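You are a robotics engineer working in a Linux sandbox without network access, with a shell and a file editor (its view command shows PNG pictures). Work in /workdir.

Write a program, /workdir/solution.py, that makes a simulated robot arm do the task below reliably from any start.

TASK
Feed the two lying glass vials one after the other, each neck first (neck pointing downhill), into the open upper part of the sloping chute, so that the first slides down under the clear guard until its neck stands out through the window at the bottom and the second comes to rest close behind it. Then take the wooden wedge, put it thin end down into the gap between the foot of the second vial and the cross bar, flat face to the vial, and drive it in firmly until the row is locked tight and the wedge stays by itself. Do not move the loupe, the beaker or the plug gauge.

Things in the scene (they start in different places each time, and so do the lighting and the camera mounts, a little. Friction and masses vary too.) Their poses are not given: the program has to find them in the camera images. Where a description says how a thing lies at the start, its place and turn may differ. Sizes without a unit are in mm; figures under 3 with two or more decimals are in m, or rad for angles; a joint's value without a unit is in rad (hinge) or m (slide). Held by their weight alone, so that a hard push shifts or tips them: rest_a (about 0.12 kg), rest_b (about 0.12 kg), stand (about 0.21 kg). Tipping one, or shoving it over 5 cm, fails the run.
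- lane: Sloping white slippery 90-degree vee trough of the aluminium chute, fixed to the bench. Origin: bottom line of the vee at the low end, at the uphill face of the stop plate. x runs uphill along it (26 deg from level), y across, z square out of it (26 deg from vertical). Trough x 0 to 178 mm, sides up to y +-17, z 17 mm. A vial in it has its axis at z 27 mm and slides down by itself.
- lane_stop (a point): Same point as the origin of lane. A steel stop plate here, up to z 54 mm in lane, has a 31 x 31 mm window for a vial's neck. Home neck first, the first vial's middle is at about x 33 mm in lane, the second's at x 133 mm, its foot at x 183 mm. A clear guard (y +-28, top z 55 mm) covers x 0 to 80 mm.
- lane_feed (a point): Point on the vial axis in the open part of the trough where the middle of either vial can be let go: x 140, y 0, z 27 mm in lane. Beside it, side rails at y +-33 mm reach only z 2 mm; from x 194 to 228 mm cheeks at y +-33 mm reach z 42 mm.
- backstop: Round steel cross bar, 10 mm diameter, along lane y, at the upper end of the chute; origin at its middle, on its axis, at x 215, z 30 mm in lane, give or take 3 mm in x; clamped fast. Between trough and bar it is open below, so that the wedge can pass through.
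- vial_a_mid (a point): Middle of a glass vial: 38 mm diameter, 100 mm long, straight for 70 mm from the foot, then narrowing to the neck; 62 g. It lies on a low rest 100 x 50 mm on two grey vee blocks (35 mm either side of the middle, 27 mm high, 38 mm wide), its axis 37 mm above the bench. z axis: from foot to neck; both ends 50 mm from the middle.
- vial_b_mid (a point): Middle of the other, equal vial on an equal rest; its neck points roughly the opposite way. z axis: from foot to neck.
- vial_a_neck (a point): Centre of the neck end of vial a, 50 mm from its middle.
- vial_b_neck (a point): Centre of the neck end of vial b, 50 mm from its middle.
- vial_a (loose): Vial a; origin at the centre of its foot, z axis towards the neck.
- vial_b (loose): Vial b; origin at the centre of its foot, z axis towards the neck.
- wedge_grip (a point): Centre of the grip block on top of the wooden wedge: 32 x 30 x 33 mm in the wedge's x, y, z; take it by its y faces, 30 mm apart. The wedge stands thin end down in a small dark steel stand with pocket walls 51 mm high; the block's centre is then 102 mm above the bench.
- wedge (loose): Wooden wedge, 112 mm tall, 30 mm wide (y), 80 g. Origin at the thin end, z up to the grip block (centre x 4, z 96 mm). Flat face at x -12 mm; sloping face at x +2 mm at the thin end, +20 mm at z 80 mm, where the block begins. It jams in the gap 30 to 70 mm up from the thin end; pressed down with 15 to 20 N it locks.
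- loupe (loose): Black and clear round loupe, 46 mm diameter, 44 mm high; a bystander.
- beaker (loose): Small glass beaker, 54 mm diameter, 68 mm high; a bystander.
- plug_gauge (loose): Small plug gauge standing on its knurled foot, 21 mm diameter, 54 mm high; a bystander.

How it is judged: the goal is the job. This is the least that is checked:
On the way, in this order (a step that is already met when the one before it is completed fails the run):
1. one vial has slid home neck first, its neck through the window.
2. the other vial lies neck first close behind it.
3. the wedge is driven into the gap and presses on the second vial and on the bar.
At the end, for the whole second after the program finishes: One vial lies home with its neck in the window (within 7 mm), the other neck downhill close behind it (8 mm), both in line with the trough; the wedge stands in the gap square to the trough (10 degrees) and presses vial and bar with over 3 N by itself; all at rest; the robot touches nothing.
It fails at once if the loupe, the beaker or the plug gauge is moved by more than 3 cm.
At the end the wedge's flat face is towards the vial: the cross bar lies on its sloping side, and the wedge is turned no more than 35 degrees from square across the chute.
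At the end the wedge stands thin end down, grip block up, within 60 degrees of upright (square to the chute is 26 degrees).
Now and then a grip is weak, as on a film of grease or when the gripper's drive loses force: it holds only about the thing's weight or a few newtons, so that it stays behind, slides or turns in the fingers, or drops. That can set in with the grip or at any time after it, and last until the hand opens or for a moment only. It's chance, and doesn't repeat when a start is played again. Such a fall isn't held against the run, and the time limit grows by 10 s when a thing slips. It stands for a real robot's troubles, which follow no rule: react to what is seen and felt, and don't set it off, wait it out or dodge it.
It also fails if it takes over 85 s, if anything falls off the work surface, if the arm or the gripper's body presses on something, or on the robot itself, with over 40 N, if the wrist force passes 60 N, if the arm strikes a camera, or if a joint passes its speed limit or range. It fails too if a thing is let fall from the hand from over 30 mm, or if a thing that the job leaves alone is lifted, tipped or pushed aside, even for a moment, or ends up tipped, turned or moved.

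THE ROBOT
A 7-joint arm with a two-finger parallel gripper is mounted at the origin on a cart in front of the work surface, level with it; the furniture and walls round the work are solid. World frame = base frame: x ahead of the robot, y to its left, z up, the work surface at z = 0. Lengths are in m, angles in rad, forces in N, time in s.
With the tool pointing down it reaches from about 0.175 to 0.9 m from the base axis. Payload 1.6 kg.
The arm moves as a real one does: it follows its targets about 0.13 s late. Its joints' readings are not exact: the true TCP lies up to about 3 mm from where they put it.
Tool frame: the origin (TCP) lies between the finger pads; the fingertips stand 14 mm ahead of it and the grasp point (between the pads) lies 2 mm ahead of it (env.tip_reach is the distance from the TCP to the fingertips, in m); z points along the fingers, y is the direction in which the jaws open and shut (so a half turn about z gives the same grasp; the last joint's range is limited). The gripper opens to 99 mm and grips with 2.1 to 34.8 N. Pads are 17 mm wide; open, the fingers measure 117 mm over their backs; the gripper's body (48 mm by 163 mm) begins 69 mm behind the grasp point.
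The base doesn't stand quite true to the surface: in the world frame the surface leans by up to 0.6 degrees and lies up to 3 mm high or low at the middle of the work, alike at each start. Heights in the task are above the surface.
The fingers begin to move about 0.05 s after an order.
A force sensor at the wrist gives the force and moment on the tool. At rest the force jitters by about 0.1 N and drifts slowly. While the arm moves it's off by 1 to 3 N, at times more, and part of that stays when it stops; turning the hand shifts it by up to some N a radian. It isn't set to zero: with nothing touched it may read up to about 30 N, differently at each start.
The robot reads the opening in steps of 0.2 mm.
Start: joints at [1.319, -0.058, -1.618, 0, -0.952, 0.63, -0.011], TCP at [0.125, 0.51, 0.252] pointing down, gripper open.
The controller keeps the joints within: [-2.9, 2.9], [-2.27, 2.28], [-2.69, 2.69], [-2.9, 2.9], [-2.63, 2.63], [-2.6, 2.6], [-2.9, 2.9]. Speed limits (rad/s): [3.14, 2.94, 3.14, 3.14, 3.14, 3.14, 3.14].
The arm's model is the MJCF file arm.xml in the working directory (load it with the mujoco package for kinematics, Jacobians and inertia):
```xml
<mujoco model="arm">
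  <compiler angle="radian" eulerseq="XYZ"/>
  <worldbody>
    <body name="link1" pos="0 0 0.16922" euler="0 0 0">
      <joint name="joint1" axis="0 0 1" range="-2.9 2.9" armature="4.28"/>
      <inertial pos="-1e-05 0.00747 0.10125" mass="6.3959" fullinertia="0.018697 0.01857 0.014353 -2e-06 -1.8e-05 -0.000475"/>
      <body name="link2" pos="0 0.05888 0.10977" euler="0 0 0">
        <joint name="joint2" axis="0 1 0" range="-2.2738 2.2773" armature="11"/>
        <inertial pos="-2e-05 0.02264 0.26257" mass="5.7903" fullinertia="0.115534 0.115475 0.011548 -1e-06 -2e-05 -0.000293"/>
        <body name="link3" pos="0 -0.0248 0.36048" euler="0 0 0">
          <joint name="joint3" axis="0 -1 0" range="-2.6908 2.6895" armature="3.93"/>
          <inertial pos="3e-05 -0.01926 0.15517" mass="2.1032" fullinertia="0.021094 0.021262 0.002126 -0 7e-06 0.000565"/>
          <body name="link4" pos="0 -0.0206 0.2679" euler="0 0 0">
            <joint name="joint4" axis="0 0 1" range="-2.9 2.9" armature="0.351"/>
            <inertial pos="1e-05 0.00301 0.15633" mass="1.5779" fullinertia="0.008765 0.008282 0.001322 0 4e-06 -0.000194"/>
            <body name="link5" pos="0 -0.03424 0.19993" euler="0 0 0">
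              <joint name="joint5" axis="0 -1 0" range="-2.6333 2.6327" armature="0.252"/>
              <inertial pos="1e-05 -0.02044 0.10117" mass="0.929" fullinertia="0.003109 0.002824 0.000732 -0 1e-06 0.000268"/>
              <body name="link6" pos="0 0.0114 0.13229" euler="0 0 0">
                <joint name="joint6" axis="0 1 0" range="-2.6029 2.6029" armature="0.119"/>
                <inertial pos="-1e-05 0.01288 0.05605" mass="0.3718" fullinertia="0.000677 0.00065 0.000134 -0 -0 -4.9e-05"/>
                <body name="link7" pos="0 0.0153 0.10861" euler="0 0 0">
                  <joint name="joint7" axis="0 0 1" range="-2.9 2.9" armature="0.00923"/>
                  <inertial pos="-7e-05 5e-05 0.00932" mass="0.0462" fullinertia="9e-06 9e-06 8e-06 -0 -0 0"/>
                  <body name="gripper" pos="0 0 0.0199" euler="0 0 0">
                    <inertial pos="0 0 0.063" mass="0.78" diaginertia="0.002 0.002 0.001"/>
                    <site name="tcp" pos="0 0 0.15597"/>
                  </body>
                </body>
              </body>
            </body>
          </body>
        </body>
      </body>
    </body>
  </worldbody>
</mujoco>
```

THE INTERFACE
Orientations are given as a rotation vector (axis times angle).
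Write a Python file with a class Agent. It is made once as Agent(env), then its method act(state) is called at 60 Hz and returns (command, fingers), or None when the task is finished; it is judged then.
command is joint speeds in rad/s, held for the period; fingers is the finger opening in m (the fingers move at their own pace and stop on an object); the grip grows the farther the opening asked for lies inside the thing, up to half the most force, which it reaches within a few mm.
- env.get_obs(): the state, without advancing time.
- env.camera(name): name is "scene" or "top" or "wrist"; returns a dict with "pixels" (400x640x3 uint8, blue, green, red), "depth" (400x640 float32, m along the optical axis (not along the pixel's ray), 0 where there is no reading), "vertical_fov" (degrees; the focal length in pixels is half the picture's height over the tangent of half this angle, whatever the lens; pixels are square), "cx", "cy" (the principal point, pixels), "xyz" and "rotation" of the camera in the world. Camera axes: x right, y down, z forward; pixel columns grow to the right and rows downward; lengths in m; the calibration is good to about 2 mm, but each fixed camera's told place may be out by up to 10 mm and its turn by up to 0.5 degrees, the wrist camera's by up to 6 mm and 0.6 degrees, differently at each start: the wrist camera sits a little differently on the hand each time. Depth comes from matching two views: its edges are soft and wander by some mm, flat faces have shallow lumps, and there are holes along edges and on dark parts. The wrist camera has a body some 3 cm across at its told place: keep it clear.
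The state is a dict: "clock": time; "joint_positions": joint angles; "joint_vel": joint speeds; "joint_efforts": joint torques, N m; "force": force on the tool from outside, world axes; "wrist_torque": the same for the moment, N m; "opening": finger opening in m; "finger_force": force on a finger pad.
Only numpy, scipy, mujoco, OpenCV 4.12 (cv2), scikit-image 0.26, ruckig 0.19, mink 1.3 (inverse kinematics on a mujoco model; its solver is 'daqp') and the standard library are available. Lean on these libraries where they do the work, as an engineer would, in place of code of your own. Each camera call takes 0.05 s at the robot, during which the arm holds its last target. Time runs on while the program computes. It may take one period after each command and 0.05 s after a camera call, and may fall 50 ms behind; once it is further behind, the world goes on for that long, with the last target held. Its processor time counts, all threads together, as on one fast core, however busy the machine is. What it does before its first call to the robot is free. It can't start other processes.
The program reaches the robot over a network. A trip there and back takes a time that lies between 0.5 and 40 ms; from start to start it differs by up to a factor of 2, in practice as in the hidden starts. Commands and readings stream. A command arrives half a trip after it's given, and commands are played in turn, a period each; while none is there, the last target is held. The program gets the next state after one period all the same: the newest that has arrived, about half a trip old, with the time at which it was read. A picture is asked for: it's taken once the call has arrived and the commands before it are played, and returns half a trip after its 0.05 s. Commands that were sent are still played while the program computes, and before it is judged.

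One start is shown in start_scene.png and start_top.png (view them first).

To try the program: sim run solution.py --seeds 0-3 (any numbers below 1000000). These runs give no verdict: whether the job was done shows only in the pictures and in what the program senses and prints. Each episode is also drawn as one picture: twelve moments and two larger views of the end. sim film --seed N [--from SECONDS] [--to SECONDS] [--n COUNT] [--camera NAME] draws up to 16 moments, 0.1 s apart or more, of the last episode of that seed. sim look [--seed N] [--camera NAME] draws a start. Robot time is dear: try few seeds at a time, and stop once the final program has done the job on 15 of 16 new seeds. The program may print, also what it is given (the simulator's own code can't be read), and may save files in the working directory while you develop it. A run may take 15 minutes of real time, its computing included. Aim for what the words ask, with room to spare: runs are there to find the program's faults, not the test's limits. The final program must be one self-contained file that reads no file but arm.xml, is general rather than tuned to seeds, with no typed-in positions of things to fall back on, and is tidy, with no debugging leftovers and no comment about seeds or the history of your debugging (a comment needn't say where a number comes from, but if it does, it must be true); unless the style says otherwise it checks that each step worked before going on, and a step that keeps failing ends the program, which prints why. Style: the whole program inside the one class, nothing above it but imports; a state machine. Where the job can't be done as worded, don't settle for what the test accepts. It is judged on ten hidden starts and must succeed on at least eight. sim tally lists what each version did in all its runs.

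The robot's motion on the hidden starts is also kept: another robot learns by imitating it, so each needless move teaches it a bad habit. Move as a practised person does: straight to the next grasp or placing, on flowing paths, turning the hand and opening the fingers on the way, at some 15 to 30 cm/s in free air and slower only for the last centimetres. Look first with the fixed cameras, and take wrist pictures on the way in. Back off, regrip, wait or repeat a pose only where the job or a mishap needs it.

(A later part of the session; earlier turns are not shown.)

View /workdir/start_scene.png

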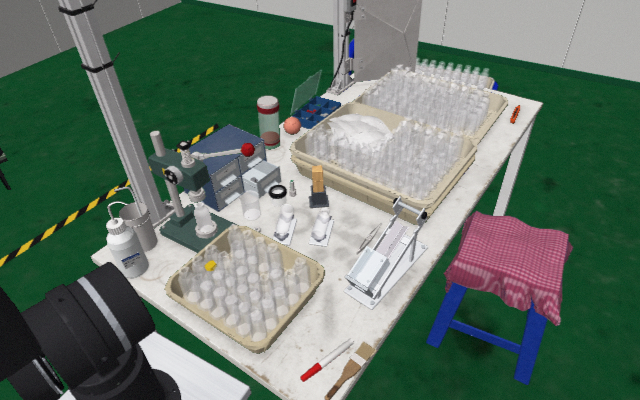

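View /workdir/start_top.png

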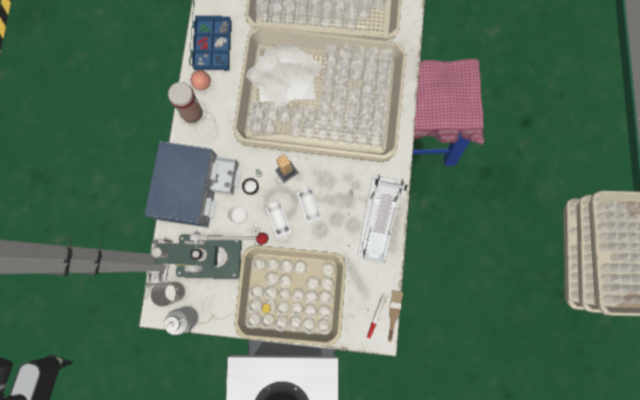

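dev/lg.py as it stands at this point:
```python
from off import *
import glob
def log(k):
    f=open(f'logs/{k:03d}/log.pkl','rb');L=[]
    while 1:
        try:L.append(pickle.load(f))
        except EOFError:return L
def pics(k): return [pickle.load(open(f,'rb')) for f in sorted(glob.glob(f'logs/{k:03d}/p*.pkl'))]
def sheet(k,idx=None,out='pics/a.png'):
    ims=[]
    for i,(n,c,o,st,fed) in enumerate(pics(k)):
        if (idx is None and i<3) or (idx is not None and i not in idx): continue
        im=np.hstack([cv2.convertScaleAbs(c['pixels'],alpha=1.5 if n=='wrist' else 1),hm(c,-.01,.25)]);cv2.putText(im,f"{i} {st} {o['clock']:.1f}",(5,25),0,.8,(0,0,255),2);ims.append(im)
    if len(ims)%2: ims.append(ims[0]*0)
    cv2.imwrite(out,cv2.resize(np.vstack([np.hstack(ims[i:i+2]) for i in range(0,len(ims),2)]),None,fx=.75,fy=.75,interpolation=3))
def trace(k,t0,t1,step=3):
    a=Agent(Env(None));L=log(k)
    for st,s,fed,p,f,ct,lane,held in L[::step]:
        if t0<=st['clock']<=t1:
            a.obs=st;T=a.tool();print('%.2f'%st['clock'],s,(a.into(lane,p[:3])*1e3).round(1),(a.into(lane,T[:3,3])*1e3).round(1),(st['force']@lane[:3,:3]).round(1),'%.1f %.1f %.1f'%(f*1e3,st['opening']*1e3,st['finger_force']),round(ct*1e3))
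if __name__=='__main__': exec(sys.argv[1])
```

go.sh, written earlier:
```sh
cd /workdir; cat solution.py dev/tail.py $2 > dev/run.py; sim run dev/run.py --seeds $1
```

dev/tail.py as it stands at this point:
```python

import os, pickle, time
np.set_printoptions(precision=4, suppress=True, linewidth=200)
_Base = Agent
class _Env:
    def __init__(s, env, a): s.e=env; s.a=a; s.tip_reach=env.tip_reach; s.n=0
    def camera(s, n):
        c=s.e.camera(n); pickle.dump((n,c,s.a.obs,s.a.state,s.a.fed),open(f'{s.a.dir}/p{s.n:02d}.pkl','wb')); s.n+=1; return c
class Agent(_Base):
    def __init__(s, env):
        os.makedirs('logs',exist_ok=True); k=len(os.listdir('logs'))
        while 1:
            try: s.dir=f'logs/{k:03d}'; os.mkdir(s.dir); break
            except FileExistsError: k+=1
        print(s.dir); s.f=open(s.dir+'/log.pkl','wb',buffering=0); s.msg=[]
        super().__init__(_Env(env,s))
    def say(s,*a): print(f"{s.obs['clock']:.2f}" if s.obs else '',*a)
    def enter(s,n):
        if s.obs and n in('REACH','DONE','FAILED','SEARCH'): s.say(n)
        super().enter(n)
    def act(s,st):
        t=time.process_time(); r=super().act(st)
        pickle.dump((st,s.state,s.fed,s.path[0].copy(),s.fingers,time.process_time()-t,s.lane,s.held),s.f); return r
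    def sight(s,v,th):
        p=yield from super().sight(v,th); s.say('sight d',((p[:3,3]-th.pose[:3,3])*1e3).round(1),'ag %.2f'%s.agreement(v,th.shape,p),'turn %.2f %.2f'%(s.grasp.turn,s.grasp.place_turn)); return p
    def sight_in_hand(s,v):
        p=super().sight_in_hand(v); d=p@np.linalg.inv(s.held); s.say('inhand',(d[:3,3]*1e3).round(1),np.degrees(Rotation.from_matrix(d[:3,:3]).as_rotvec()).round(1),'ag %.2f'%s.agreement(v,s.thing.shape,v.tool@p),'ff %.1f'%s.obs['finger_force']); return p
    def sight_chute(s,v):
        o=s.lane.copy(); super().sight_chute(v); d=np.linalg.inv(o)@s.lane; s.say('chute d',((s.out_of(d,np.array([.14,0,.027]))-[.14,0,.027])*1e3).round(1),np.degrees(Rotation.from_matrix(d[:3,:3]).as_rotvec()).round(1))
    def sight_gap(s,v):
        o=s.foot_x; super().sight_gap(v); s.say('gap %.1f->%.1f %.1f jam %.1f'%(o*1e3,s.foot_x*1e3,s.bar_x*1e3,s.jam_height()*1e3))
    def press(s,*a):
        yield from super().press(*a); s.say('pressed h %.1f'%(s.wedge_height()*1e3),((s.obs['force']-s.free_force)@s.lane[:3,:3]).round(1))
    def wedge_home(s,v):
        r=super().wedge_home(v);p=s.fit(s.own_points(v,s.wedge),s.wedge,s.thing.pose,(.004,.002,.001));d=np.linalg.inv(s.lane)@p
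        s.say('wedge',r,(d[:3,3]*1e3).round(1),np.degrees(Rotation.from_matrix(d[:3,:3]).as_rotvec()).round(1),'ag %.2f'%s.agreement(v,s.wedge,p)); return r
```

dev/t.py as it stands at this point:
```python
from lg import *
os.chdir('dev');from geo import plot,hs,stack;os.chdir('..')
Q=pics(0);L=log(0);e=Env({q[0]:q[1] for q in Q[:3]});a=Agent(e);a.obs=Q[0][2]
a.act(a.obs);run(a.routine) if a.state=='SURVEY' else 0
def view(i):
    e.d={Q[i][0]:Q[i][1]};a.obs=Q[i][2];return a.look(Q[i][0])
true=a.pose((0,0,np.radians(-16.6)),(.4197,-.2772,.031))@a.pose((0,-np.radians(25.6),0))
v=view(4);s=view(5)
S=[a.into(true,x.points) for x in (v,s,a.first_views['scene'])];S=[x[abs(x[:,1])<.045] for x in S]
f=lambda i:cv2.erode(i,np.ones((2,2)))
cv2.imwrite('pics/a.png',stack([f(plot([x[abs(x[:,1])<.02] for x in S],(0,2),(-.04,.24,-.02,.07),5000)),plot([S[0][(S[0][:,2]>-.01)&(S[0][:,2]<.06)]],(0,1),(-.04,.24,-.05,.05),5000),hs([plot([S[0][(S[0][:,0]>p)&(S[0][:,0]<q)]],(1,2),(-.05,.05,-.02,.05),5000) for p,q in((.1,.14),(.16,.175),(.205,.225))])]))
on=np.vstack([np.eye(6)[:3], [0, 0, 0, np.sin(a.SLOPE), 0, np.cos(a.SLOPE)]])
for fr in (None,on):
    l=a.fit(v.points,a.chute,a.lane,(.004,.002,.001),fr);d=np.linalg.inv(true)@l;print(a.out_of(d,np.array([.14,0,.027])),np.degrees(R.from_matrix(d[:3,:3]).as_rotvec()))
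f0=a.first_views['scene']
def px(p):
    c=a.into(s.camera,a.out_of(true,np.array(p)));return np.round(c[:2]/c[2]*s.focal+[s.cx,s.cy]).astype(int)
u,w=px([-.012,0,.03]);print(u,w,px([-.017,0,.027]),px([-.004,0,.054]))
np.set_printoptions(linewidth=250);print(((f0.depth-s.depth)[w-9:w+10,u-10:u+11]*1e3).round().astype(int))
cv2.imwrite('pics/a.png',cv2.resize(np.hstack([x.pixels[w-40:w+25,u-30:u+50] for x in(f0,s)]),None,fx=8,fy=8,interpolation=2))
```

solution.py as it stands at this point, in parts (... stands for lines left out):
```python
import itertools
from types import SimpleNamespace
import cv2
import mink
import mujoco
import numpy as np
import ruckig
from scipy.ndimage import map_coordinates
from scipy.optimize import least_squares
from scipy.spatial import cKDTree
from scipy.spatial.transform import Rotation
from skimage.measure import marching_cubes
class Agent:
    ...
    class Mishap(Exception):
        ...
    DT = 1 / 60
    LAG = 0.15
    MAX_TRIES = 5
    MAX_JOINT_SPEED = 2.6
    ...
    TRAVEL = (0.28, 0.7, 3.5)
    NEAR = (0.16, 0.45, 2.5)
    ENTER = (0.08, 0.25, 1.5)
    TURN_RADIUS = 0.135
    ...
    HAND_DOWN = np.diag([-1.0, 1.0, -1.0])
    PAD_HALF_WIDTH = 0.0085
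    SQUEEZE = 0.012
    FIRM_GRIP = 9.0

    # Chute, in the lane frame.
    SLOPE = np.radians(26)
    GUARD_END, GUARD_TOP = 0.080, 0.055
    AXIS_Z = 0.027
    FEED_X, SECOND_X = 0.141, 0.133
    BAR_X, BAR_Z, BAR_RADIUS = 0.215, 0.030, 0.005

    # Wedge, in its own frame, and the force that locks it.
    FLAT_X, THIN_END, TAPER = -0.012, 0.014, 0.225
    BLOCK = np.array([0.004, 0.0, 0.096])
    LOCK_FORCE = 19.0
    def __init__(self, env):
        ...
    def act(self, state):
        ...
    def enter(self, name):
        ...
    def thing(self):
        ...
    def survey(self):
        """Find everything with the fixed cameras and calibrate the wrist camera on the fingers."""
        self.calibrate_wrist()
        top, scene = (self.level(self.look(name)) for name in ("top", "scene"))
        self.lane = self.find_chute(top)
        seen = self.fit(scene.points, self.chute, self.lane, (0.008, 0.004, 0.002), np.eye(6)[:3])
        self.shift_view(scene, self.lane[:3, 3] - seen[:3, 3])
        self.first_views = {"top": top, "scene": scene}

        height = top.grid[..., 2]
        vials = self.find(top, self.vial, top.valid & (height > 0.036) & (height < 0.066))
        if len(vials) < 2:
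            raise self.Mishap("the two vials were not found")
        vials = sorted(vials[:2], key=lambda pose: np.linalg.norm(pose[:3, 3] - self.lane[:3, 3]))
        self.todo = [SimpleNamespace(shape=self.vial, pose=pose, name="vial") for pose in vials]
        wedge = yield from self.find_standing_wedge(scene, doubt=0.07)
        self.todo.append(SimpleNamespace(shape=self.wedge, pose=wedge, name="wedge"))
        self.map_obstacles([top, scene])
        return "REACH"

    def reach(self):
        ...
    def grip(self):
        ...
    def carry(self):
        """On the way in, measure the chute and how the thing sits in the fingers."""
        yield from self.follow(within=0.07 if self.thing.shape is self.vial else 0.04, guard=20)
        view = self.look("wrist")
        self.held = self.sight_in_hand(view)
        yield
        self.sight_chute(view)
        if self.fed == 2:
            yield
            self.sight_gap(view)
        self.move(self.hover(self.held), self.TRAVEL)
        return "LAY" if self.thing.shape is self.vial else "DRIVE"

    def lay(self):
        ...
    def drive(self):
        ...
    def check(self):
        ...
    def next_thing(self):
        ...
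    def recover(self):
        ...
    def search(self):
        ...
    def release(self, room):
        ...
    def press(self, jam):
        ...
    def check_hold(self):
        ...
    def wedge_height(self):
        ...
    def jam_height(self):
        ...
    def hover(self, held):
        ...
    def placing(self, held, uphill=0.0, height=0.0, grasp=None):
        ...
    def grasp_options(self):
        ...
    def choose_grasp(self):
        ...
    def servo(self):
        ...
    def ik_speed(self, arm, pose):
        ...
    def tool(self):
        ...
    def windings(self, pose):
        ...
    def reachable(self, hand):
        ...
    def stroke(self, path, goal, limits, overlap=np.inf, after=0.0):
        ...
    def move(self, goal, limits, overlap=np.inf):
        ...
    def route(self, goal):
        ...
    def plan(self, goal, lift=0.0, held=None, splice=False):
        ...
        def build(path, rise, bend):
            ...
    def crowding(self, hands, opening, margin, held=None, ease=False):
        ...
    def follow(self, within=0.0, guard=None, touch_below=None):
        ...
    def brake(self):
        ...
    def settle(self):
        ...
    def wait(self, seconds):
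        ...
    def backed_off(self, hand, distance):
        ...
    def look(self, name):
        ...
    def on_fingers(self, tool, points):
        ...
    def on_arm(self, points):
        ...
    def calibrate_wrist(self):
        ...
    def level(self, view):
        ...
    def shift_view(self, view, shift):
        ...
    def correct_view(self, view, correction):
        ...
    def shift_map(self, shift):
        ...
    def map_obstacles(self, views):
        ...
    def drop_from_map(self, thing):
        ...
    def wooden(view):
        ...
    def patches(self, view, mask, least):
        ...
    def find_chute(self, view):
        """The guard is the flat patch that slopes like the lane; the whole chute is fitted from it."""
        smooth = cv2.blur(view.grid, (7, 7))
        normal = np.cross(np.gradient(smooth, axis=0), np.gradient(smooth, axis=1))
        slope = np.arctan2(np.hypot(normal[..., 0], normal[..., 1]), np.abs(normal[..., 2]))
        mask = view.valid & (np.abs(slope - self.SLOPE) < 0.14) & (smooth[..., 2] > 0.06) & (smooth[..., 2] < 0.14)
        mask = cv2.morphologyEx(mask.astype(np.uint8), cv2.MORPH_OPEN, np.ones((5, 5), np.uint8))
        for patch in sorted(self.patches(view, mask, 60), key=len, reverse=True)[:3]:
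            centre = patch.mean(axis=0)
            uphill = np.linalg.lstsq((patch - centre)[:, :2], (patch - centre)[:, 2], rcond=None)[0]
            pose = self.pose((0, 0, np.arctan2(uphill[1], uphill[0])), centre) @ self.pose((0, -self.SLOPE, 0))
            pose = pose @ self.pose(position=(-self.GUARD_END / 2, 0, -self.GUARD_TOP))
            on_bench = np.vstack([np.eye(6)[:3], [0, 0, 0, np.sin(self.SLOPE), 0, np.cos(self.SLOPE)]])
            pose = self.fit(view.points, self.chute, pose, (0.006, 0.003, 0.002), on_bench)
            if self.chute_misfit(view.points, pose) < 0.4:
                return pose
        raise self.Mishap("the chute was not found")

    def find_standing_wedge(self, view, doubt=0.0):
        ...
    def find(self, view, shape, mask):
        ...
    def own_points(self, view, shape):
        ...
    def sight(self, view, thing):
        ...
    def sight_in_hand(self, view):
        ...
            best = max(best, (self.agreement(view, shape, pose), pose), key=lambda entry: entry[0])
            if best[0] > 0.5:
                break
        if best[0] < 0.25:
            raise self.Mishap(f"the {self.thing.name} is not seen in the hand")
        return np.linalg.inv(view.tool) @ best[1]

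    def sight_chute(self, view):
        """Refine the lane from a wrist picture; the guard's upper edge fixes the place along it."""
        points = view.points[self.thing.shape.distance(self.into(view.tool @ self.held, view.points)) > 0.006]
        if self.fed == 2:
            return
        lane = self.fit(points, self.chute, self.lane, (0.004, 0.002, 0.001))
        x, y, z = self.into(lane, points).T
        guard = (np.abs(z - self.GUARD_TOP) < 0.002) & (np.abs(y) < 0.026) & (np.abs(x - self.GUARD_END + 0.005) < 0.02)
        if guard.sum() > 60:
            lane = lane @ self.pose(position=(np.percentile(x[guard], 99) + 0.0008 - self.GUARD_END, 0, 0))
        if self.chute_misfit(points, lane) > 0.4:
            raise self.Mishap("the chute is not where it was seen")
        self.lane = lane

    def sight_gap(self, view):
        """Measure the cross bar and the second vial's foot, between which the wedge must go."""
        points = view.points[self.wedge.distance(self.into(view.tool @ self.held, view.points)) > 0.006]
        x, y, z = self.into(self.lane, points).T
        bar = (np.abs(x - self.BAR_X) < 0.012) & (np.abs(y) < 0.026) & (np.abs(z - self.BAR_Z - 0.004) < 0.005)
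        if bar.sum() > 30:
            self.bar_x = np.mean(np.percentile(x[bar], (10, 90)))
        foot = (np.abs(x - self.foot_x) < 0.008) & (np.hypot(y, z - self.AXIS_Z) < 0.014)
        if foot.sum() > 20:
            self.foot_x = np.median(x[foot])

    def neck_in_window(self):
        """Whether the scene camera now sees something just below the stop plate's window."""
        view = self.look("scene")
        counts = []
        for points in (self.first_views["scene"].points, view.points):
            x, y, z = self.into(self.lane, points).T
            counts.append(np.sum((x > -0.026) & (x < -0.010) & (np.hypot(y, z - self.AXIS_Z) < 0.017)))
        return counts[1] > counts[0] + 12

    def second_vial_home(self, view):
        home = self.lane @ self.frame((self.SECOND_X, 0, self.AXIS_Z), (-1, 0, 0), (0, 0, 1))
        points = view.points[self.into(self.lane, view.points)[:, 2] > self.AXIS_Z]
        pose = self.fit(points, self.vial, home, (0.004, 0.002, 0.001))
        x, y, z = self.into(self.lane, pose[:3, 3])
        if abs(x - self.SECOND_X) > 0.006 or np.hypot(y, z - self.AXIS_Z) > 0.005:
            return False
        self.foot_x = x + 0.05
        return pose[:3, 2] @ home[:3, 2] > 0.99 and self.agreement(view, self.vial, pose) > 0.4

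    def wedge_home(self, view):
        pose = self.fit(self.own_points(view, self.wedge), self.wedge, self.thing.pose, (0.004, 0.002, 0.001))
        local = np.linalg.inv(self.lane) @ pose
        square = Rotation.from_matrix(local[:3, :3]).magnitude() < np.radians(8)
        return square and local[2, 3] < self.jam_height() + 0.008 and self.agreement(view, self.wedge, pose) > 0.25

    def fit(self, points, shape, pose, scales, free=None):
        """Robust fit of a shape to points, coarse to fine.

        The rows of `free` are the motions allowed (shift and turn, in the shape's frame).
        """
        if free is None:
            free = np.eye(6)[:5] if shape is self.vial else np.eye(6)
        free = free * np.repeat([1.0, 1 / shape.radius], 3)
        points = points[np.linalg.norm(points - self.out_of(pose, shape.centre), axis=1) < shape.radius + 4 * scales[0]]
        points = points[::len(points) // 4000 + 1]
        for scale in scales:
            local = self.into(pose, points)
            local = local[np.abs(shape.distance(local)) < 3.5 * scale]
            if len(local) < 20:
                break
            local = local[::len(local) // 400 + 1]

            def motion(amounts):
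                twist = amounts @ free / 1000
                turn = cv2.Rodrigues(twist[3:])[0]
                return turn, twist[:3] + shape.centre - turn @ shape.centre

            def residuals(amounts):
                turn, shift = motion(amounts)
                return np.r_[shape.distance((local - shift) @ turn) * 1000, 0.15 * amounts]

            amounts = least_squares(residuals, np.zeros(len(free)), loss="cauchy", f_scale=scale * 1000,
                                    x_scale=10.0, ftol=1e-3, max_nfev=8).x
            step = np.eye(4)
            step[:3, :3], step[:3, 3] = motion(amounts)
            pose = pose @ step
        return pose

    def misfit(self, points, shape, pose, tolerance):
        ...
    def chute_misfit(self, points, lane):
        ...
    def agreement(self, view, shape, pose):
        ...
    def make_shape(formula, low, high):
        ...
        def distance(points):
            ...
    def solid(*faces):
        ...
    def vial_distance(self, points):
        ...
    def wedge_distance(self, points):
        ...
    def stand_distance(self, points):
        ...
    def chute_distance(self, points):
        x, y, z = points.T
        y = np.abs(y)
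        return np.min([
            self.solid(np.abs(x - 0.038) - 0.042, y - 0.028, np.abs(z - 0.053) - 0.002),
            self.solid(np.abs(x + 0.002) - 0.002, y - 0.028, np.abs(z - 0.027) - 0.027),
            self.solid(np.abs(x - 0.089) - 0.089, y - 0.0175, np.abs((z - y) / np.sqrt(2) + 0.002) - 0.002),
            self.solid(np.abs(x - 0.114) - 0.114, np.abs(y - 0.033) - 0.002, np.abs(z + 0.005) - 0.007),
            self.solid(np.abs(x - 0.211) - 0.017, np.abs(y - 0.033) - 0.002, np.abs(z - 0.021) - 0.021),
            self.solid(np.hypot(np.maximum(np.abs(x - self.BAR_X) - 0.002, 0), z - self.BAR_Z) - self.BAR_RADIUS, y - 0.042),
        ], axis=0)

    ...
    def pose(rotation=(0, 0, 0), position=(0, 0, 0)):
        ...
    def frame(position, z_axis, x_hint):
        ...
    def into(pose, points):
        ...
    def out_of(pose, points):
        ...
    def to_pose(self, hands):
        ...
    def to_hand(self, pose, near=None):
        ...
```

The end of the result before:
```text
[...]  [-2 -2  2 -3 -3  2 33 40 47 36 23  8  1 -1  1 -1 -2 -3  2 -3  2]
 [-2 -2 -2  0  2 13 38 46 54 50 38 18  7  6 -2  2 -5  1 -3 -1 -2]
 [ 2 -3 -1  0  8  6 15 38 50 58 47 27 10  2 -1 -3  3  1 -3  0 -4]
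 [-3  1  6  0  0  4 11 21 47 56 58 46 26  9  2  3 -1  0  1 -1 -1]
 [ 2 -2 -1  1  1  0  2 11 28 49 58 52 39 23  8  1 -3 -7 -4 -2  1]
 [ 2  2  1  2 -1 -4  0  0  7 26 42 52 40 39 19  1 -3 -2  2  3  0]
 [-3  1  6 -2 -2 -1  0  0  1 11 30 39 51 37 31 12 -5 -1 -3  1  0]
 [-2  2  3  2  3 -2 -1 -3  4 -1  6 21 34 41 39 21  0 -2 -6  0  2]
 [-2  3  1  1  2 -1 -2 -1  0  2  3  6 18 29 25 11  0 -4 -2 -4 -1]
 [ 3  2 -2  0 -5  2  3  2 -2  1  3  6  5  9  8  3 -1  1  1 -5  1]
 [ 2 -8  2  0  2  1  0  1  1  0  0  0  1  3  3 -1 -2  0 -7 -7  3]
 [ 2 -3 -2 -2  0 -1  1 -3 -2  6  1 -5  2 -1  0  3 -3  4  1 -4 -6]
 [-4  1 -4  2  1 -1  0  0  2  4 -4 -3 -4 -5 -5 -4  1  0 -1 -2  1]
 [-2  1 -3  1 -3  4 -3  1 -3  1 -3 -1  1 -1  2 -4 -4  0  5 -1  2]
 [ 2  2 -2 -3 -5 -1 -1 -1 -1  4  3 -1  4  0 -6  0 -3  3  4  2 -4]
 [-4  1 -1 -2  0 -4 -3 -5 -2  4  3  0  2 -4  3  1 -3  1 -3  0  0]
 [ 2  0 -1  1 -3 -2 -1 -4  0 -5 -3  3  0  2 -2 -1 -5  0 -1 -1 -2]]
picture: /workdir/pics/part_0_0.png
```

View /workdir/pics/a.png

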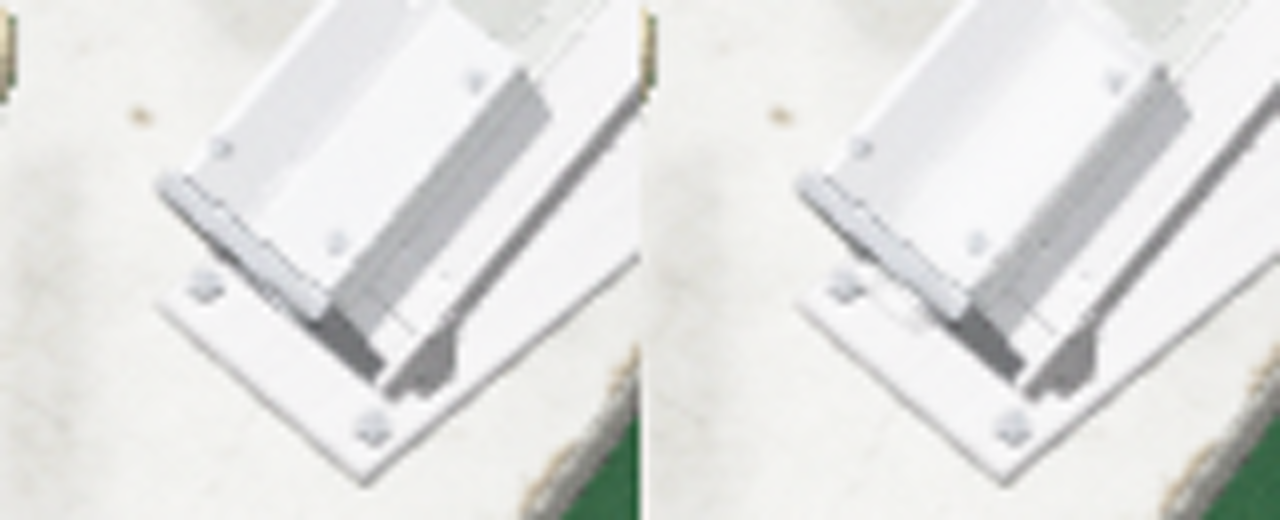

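```bash
cd /workdir; python - <<'E'
import re
s=open('solution.py').read()
def rep(a,b,n=1):
    global s
    assert a in s,a
    s=s.replace(a,b)
def sub(a,b,new):
    global s
    i=s.index(a);j=s.index(b,i);s=s[:i]+new+s[j:]
# fit takes the view
s=re.sub(r'self\.fit\((?!scene)',r'self.fit(view, ',s).replace("self.fit(scene.points","self.fit(scene, scene.points")
rep("def fit(self, points,","def fit(self, view, points,")
rep('"""Robust fit of a shape to points, coarse to fine.','"""Robust fit of a shape\'s camera-facing side to points, coarse to fine.')
rep('''            if len(local) < 20:
                break
            local = local[::len(local) // 400 + 1]
''','''            local = local[::len(local) // 500 + 1]
            towards = self.into(pose, view.camera[:3, 3]) - local
            towards *= 0.0005 / np.linalg.norm(towards, axis=1, keepdims=True)
            local = local[shape.distance(local + towards) > shape.distance(local - towards) - 0.0002]
            if len(local) < 20:
                break
''')
rep("            on_bench = np.vstack([np.eye(6)[:3], [0, 0, 0, np.sin(self.SLOPE), 0, np.cos(self.SLOPE)]])\n","")
rep("0.002), on_bench)","0.002), self.LANE_FREEDOM)")
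rep("    GUARD_END, GUARD_TOP = 0.080, 0.055\n","    LANE_FREEDOM = np.vstack([np.eye(6)[:3], [0, 0, 0, np.sin(SLOPE), 0, np.cos(SLOPE)]])\n    GUARD_END, GUARD_TOP, TROUGH_END = 0.080, 0.055, 0.178\n")
rep("y - 0.0175, np.abs((z - y) / np.sqrt(2) + 0.002) - 0.002),","y - 0.0185, (z - y) / np.sqrt(2), -0.007 - z, z - 0.017),\n            self.solid(np.abs(x - 0.150) - 0.007, y - 0.031, np.abs(z + 0.010) - 0.004),")
sub("    def sight_chute","    def sight_gap",'''    def sight_chute(self, view):
        """Refine the lane from a wrist picture. An edge fixes the place along it."""
        points = view.points[self.thing.shape.distance(self.into(view.tool @ self.held, view.points)) > 0.006]
        if self.fed == 2:
            points = points[self.vial.distance(self.into(self.second_home(), points)) > 0.007]
        lane = self.fit(view, points, self.chute, self.lane, (0.004, 0.002, 0.001), self.LANE_FREEDOM)
        x, y, z = self.into(lane, points).T
        guard = (np.abs(z - self.GUARD_TOP) < 0.003) & (np.abs(y) < 0.026)
        trough = (np.abs(z - np.abs(y)) < 0.002) & (np.abs(y) < 0.016) & (self.fed < 2)
        for face, end in ((guard, self.GUARD_END), (trough, self.TROUGH_END)):
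            near = x[face & (np.abs(x - end + 0.005) < 0.015)]
            if len(near) > 40 and abs(np.percentile(near, 98) - end) < 0.007:
                lane = lane @ self.pose(position=(np.percentile(near, 98) + 0.001 - end, 0, 0))
                break
        if self.chute_misfit(points, lane) > 0.45:
            raise self.Mishap("the chute is not where it was seen")
        self.lane = lane

''')
sub("    def neck_in_window","        points = view.points[self.into(self.lane, view.points)[:, 2] > self.AXIS_Z]",'''    def neck_in_window(self):
        """Whether the scene camera sees something new stand out from the stop plate's window."""
        before = self.first_views["scene"]
        depth = self.env.camera("scene")["depth"]
        neck = self.into(before.camera, self.out_of(self.lane, np.array([-0.012, 0, self.AXIS_Z + 0.008])))
        column, row = np.round(neck[:2] / neck[2] * before.focal + [before.cx, before.cy]).astype(int)
        window = np.s_[row - 10:row + 11, column - 10:column + 11]
        new = (before.depth[window] - depth[window] > 0.02) & (np.abs(depth[window] - neck[2]) < 0.045)
        return new.sum() >= 15

    def second_home(self):
        return self.lane @ self.frame((self.SECOND_X, 0, self.AXIS_Z), (-1, 0, 0), (0, 0, 1))

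    def second_vial_home(self, view):
        home = self.second_home()
''')
rep("within=0.07 if self.thing.shape is self.vial else 0.04","within=0.05 if self.thing.shape is self.vial else 0.04")
open('solution.py','w').write(s)
t=open('dev/tail.py').read().replace("s.fit(s.own","s.fit(v,s.own");open('dev/tail.py','w').write(t)
t=open('dev/t.py').read().replace("a.fit(v.points","a.fit(v,v.points");t=t[:t.index("f0=")]+"a.held=a.frame((0,0,0),(1,0,0),(0,0,-1));a.sight_chute(v);print(a.out_of(np.linalg.inv(true)@a.lane,np.array([.14,0,.027])))";open('dev/t.py','w').write(t)
E
python dev/t.py && sh dev/go.sh 0
```

```text
[0.1401 0.0007 0.0254] [ 0.0314  0.0941 -0.0044]
[0.1418 0.001  0.0252] [-0.1182 -0.4    -0.2444]
[0.1398 0.0008 0.0254]
seed 0: ran (27.22 s, 0.12 s of it while the program computed)
  peaks (forces smoothed over 0.04 s; joint_speed as a share of its limit): {'wrist_N': 18.51, 'joint_speed': 0.58}
  printed:
    logs/001
    0.36 REACH
    3.81 sight d [-0.6  0.9 -0.8] ag 0.96 turn 0.13 -0.30
    6.28 inhand [0.3 0.  0.6] [ 0.  -0.1 -0. ] ag 0.89 ff 17.4
    6.36 chute d [-5.7 -3.2 -0.1] [0.2 0.  0.5]
    7.97 REACH
    9.39 sight d [-6.4 -1.6  0.5] ag 0.71 turn -0.31 -3.44
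    12.62 inhand [ 0.7 -0.   1.5] [-0.   0.1 -0. ] ag 0.88 ff 17.4
    12.70 chute d [ 0.  -1.6  1.3] [0.1 0.  0.3]
    14.35 REACH
    16.50 sight d [-8.7 -1.8 -1.7] ag 0.67 turn 0.20 -0.29
    19.58 inhand [-0.   0.   1.2] [0.  0.6 0. ] ag 0.91 ff 17.3
    19.66 chute d [ 0.9  1.6 -0.3] [-0.   0.  -0.1]
    19.68 gap 181.1->182.0 217.4 jam -42.2
    24.84 pressed h -44.0 [-4.   0.5 18.4]
    25.86 wedge True [194.    0.8 -43.8] [ 1.2 -1.5 -0.1] ag 0.71
    25.86 DONE
seed 0 drawn, picture: /workdir/pics/film_11_0.png
1 run
```

View /workdir/pics/film_11_0.png

```bash
cd /workdir; python dev/lg.py "sheet(1);trace(1,19.5,25.9,5)"
```

View /workdir/pics/a.png

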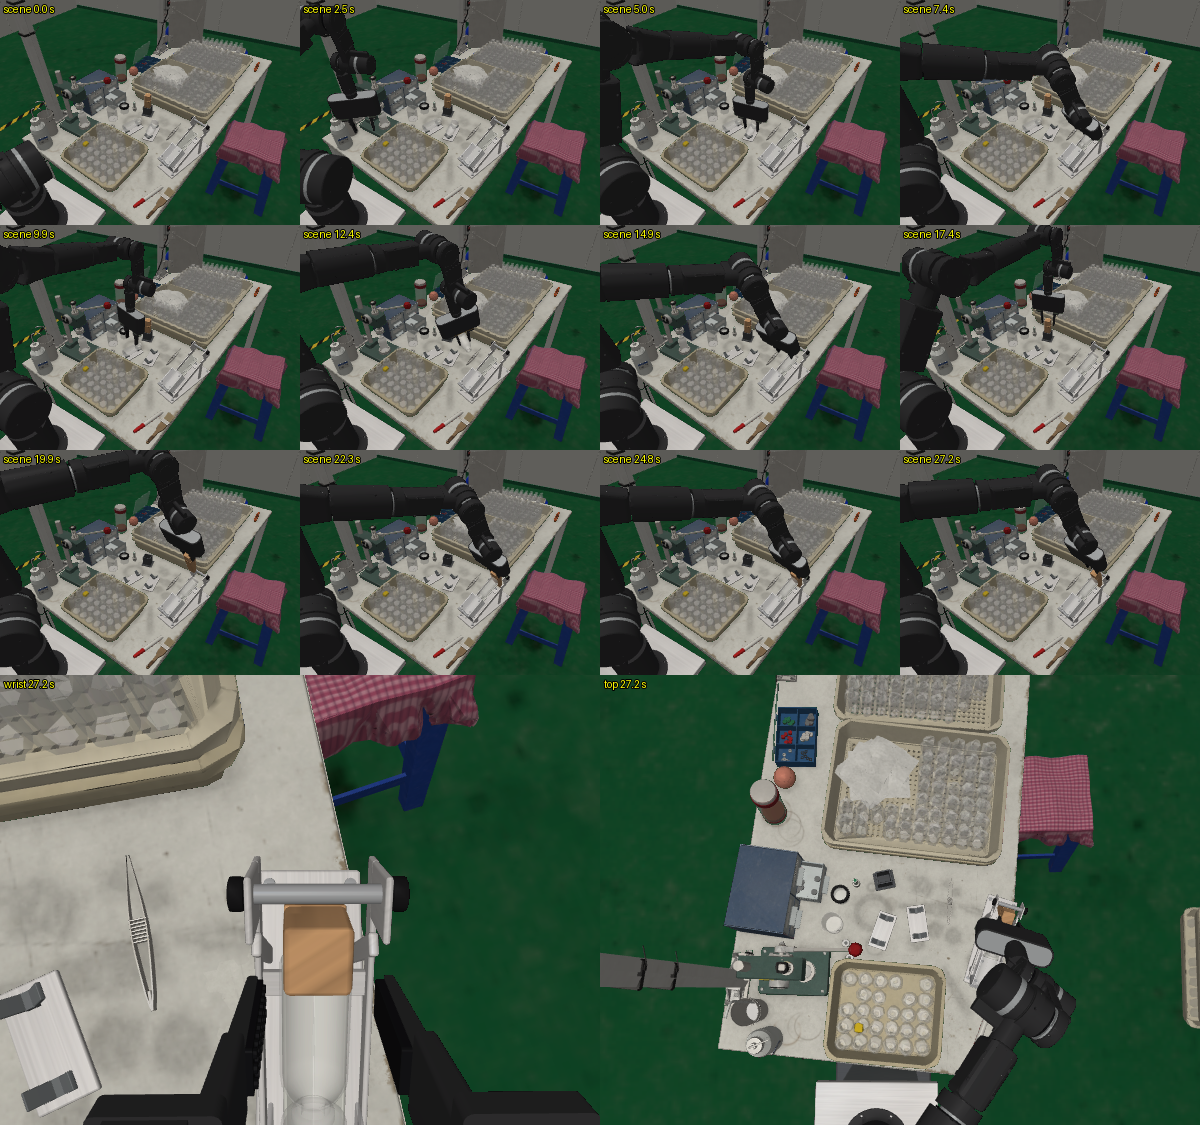

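```text
19.57 CARRY [213.8  36.1 168. ] [227.1  72.5 174.7] [ -0.6   4.8 -13.5] 18.0 30.0 17.3 0
19.71 DRIVE [207.9  18.9 166.6] [214.3  39.5 172.3] [ -2.    3.9 -12.6] 18.0 30.0 17.3 0
19.79 DRIVE [205.    8.5 165.7] [212.3  28.4 171.1] [ -1.1   5.6 -12.6] 18.0 30.0 17.3 1
19.88 DRIVE [203.8   2.8 165.3] [209.2  16.5 169. ] [ -2.1   3.2 -13.4] 18.0 30.0 17.3 1
19.96 DRIVE [203.1   0.4 163.8] [205.7   7.3 167.8] [ -0.6   4.1 -11.8] 18.0 30.0 17.3 0
20.04 DRIVE [202.8   0.  159.9] [204.4   2.2 167.1] [ -1.4   4.3 -12.2] 18.0 30.0 17.3 0
20.12 DRIVE [202.7   0.  153.3] [204.7   0.2 165. ] [ -0.5   4.5 -12. ] 18.0 30.0 17.3 0
20.21 DRIVE [202.5   0.  145.2] [205.1  -0.3 160.2] [ -0.9   4.8 -11. ] 18.0 30.0 17.3 0
20.29 DRIVE [202.3   0.  136.5] [204.5  -0.5 152.5] [ -0.5   5.2 -11.5] 18.0 30.0 17.3 0
20.38 DRIVE [202.    0.  128.1] [203.4  -0.2 143.2] [ -0.1   5.2 -12.4] 18.0 30.0 17.3 0
20.46 DRIVE [201.7  -0.  120.6] [202.5   0.  134.1] [ -1.3   5.1 -12.1] 18.0 30.0 17.3 0
20.54 DRIVE [201.4   0.  114.1] [202.    0.1 125.8] [ -0.7   5.2 -11.9] 18.0 30.0 17.3 1
20.62 DRIVE [201.    0.  107.6] [201.8   0.1 118.8] [ -0.6   4.6 -13.1] 18.0 30.0 17.3 0
20.71 DRIVE [200.6   0.  101. ] [201.8  -0.  112.6] [ -0.9   4.9 -13.2] 18.0 30.0 17.3 1
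20.79 DRIVE [200.2   0.   94.3] [201.8  -0.2 106.5] [ -0.9   4.5 -12.1] 18.0 30.0 17.3 1
20.88 DRIVE [199.8   0.   87.7] [201.5  -0.2 100. ] [ -0.1   4.8 -12.5] 18.0 30.0 17.3 0
20.96 DRIVE [199.5   0.   81. ] [201.   -0.2  93.3] [ -0.5   4.7 -12.3] 18.0 30.0 17.3 0
21.04 DRIVE [199.1   0.   74.7] [200.5  -0.2  86.5] [ -1.4   4.8 -11.9] 18.0 30.0 17.3 0
21.12 DRIVE [198.8   0.   69.6] [200.   -0.2  79.9] [ -0.1   5.8 -12. ] 18.0 30.0 17.3 0
21.21 DRIVE [198.6   0.   66.1] [199.5  -0.1  73.8] [  0.    4.6 -12. ] 18.0 30.0 17.3 0
21.29 DRIVE [198.5   0.   64.4] [198.7  -0.   69. ] [ -1.7   5.8 -12.1] 18.0 30.0 17.3 1
21.38 DRIVE [198.5   0.   64. ] [198.1   0.1  66. ] [-2.6  5.2 -9.6] 18.0 30.0 17.3 0
21.46 DRIVE [198.4   0.   63.6] [197.9   0.   64.8] [-3.5  5.3 -8.9] 18.0 30.0 17.3 0
21.54 DRIVE [198.4   0.   62.9] [197.9   0.   64.5] [-4.4  5.4 -7.8] 18.0 30.0 17.3 0
21.62 DRIVE [198.3   0.   62.1] [197.8   0.   64. ] [-4.9  5.3 -7.5] 18.0 30.0 17.3 0
21.71 DRIVE [198.2   0.   61.4] [197.7   0.   63.6] [-5.4  5.1 -7. ] 18.0 30.0 17.3 0
21.79 DRIVE [198.1   0.   60.7] [197.6   0.   63. ] [-5.6  5.5 -6.1] 18.0 30.0 17.3 0
21.88 DRIVE [198.    0.   60.1] [197.5   0.   62.5] [-5.7  5.  -5.4] 18.0 30.0 17.3 0
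21.96 DRIVE [197.8   0.1  59.5] [197.4   0.   61.9] [-5.9  5.5 -4.3] 18.0 30.0 17.3 0
22.04 DRIVE [197.7   0.1  58.9] [197.2   0.   61.3] [-6.2  5.1 -3.5] 18.0 30.0 17.3 1
22.12 DRIVE [197.6   0.1  58.4] [197.1   0.   60.8] [-6.3  5.  -2.9] 18.0 30.0 17.3 0
22.21 DRIVE [197.5   0.1  57.9] [197.    0.   60.4] [-6.5  5.2 -2.3] 18.0 30.0 17.3 0
22.29 DRIVE [197.3   0.1  57.5] [196.9   0.   60. ] [-6.8  5.2 -1.4] 18.0 30.0 17.3 0
22.38 DRIVE [197.2   0.1  57.1] [196.8  -0.   59.6] [-6.8  5.5 -0.7] 18.0 30.0 17.3 0
22.46 DRIVE [197.    0.1  56.7] [196.7  -0.   59.3] [-7.   5.5 -0.2] 18.0 30.0 17.3 0
22.54 DRIVE [196.9   0.1  56.4] [196.7  -0.   58.9] [-7.   5.3  0.2] 18.0 30.0 17.3 0
22.62 DRIVE [196.7   0.1  56. ] [196.6  -0.   58.6] [-7.1  5.   0.7] 18.0 30.0 17.3 0
22.71 DRIVE [196.6   0.1  55.7] [196.5  -0.   58.4] [-6.8  5.4  1.2] 18.0 30.0 17.3 0
22.79 DRIVE [196.4   0.1  55.5] [196.4  -0.   58.1] [-7.   5.3  1.2] 18.0 30.0 17.3 0
22.88 DRIVE [196.3   0.1  55.2] [196.4  -0.1  57.8] [-7.   5.6  2.1] 18.0 30.0 17.3 0
22.96 DRIVE [196.1   0.1  55. ] [196.3  -0.1  57.6] [-7.3  5.4  2. ] 18.0 30.0 17.3 0
23.04 DRIVE [196.    0.1  54.7] [196.2  -0.1  57.4] [-6.9  5.3  2.7] 18.0 30.0 17.3 1
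23.12 DRIVE [195.9   0.2  54.5] [196.2  -0.1  57.1] [-6.8  5.3  3.1] 18.0 30.0 17.3 0
23.21 DRIVE [195.7   0.2  54.3] [196.1  -0.1  56.9] [-6.9  5.5  3.4] 18.0 30.0 17.3 1
23.29 DRIVE [195.6   0.2  54.2] [196.1  -0.1  56.7] [-6.7  5.5  4.1] 18.0 30.0 17.3 0
23.38 DRIVE [195.4   0.2  54. ] [196.   -0.2  56.5] [-6.7  5.5  4.2] 18.0 30.0 17.3 0
23.46 DRIVE [195.3   0.2  53.9] [196.   -0.1  56.3] [-6.5  5.4  4.9] 18.0 30.0 17.3 0
23.54 DRIVE [195.2   0.2  53.7] [195.9  -0.2  56.2] [-6.4  5.6  4.3] 18.0 30.0 17.3 1
23.62 DRIVE [195.    0.2  53.6] [195.9  -0.2  56.1] [-6.2  5.4  5. ] 18.0 30.0 17.3 1
23.71 DRIVE [194.9   0.2  53.5] [195.9  -0.2  56. ] [-6.3  5.3  4.6] 18.0 30.0 17.3 0
23.79 DRIVE [194.8   0.2  53.4] [195.8  -0.2  55.9] [-6.1  5.5  4.7] 18.0 30.0 17.3 0
23.88 DRIVE [194.7   0.3  53.3] [195.8  -0.2  55.8] [-6.   5.4  5.7] 18.0 30.0 17.3 0
23.96 DRIVE [194.5   0.3  53.1] [195.8  -0.2  55.8] [-5.9  5.5  5.6] 18.0 30.0 17.3 0
24.04 DRIVE [194.4   0.3  53.1] [195.8  -0.2  55.7] [-6.2  5.5  5.9] 18.0 30.0 17.3 0
24.12 DRIVE [194.3   0.3  53. ] [195.8  -0.2  55.6] [-5.9  5.5  5.2] 18.0 30.0 17.3 0
24.21 DRIVE [194.2   0.3  52.9] [195.7  -0.2  55.5] [-5.8  5.4  5.5] 18.0 30.0 17.3 0
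24.29 DRIVE [194.1   0.3  52.8] [195.7  -0.2  55.5] [-5.6  5.4  5.1] 18.0 30.0 17.3 0
24.38 DRIVE [193.9   0.3  52.7] [195.7  -0.2  55.4] [-5.7  5.4  6. ] 18.0 30.0 17.3 1
24.46 DRIVE [193.8   0.3  52.6] [195.7  -0.2  55.4] [-5.6  5.2  5.4] 18.0 30.0 17.3 0
24.54 DRIVE [193.7   0.3  52.5] [195.6  -0.2  55.3] [-5.5  5.3  5.8] 18.0 30.0 17.3 0
24.62 DRIVE [193.6   0.3  52.5] [195.6  -0.2  55.2] [-5.2  5.4  6. ] 18.0 30.0 17.3 0
24.71 DRIVE [193.5   0.4  52.4] [195.6  -0.2  55.2] [-5.4  5.3  6.2] 18.0 30.0 17.3 0
24.79 DRIVE [193.4   0.4  52.4] [195.6  -0.2  55.2] [-5.4  5.3  6.4] 18.0 30.0 17.3 0
24.88 DRIVE [193.4   0.4  52.3] [195.6  -0.2  55.2] [-5.1  5.4  5.2] 40.0 30.0 17.3 0
24.96 CHECK [193.4   0.4  52.4] [196.8  -0.5  54.5] [ -0.1   5.3 -11.4] 40.0 35.8 0.0 0
25.04 CHECK [193.4   0.4  53. ] [196.   -0.2  53.6] [ -0.4   5.  -11.9] 40.0 39.2 0.0 0
25.12 CHECK [193.3   0.4  55.7] [195.4  -0.   53.2] [ -0.5   4.9 -11.5] 40.0 39.8 0.0 0
25.21 CHECK [193.3   0.4  61.4] [194.4   0.5  53.8] [  0.3   4.8 -11.7] 40.0 40.0 0.0 0
25.29 CHECK [193.2   0.4  69.8] [193.5   1.3  56.7] [ -0.2   5.  -12. ] 40.0 40.0 0.0 0
25.38 CHECK [193.1   0.4  79.7] [192.8   1.5  62.9] [ -0.9   5.  -11.5] 40.0 40.0 0.0 0
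25.46 CHECK [193.    0.4  89.6] [193.1   1.1  72.2] [ -1.    5.6 -11.8] 40.0 40.0 0.0 1
25.54 CHECK [192.9   0.4  98.1] [194.1   0.6  83.1] [  0.1   4.8 -12.7] 40.0 40.0 0.0 0
25.62 CHECK [192.9   0.4 103.9] [194.7   0.3  93.3] [ -0.6   4.4 -11.3] 40.0 40.0 0.0 0
25.71 CHECK [192.8   0.4 106.6] [195.    0.1 101.3] [ -1.    5.  -10.8] 40.0 40.0 0.0 0
25.79 CHECK [192.8   0.4 107.3] [194.9  -0.  106. ] [ -0.7   5.2 -11.4] 40.0 40.0 0.0 0
```

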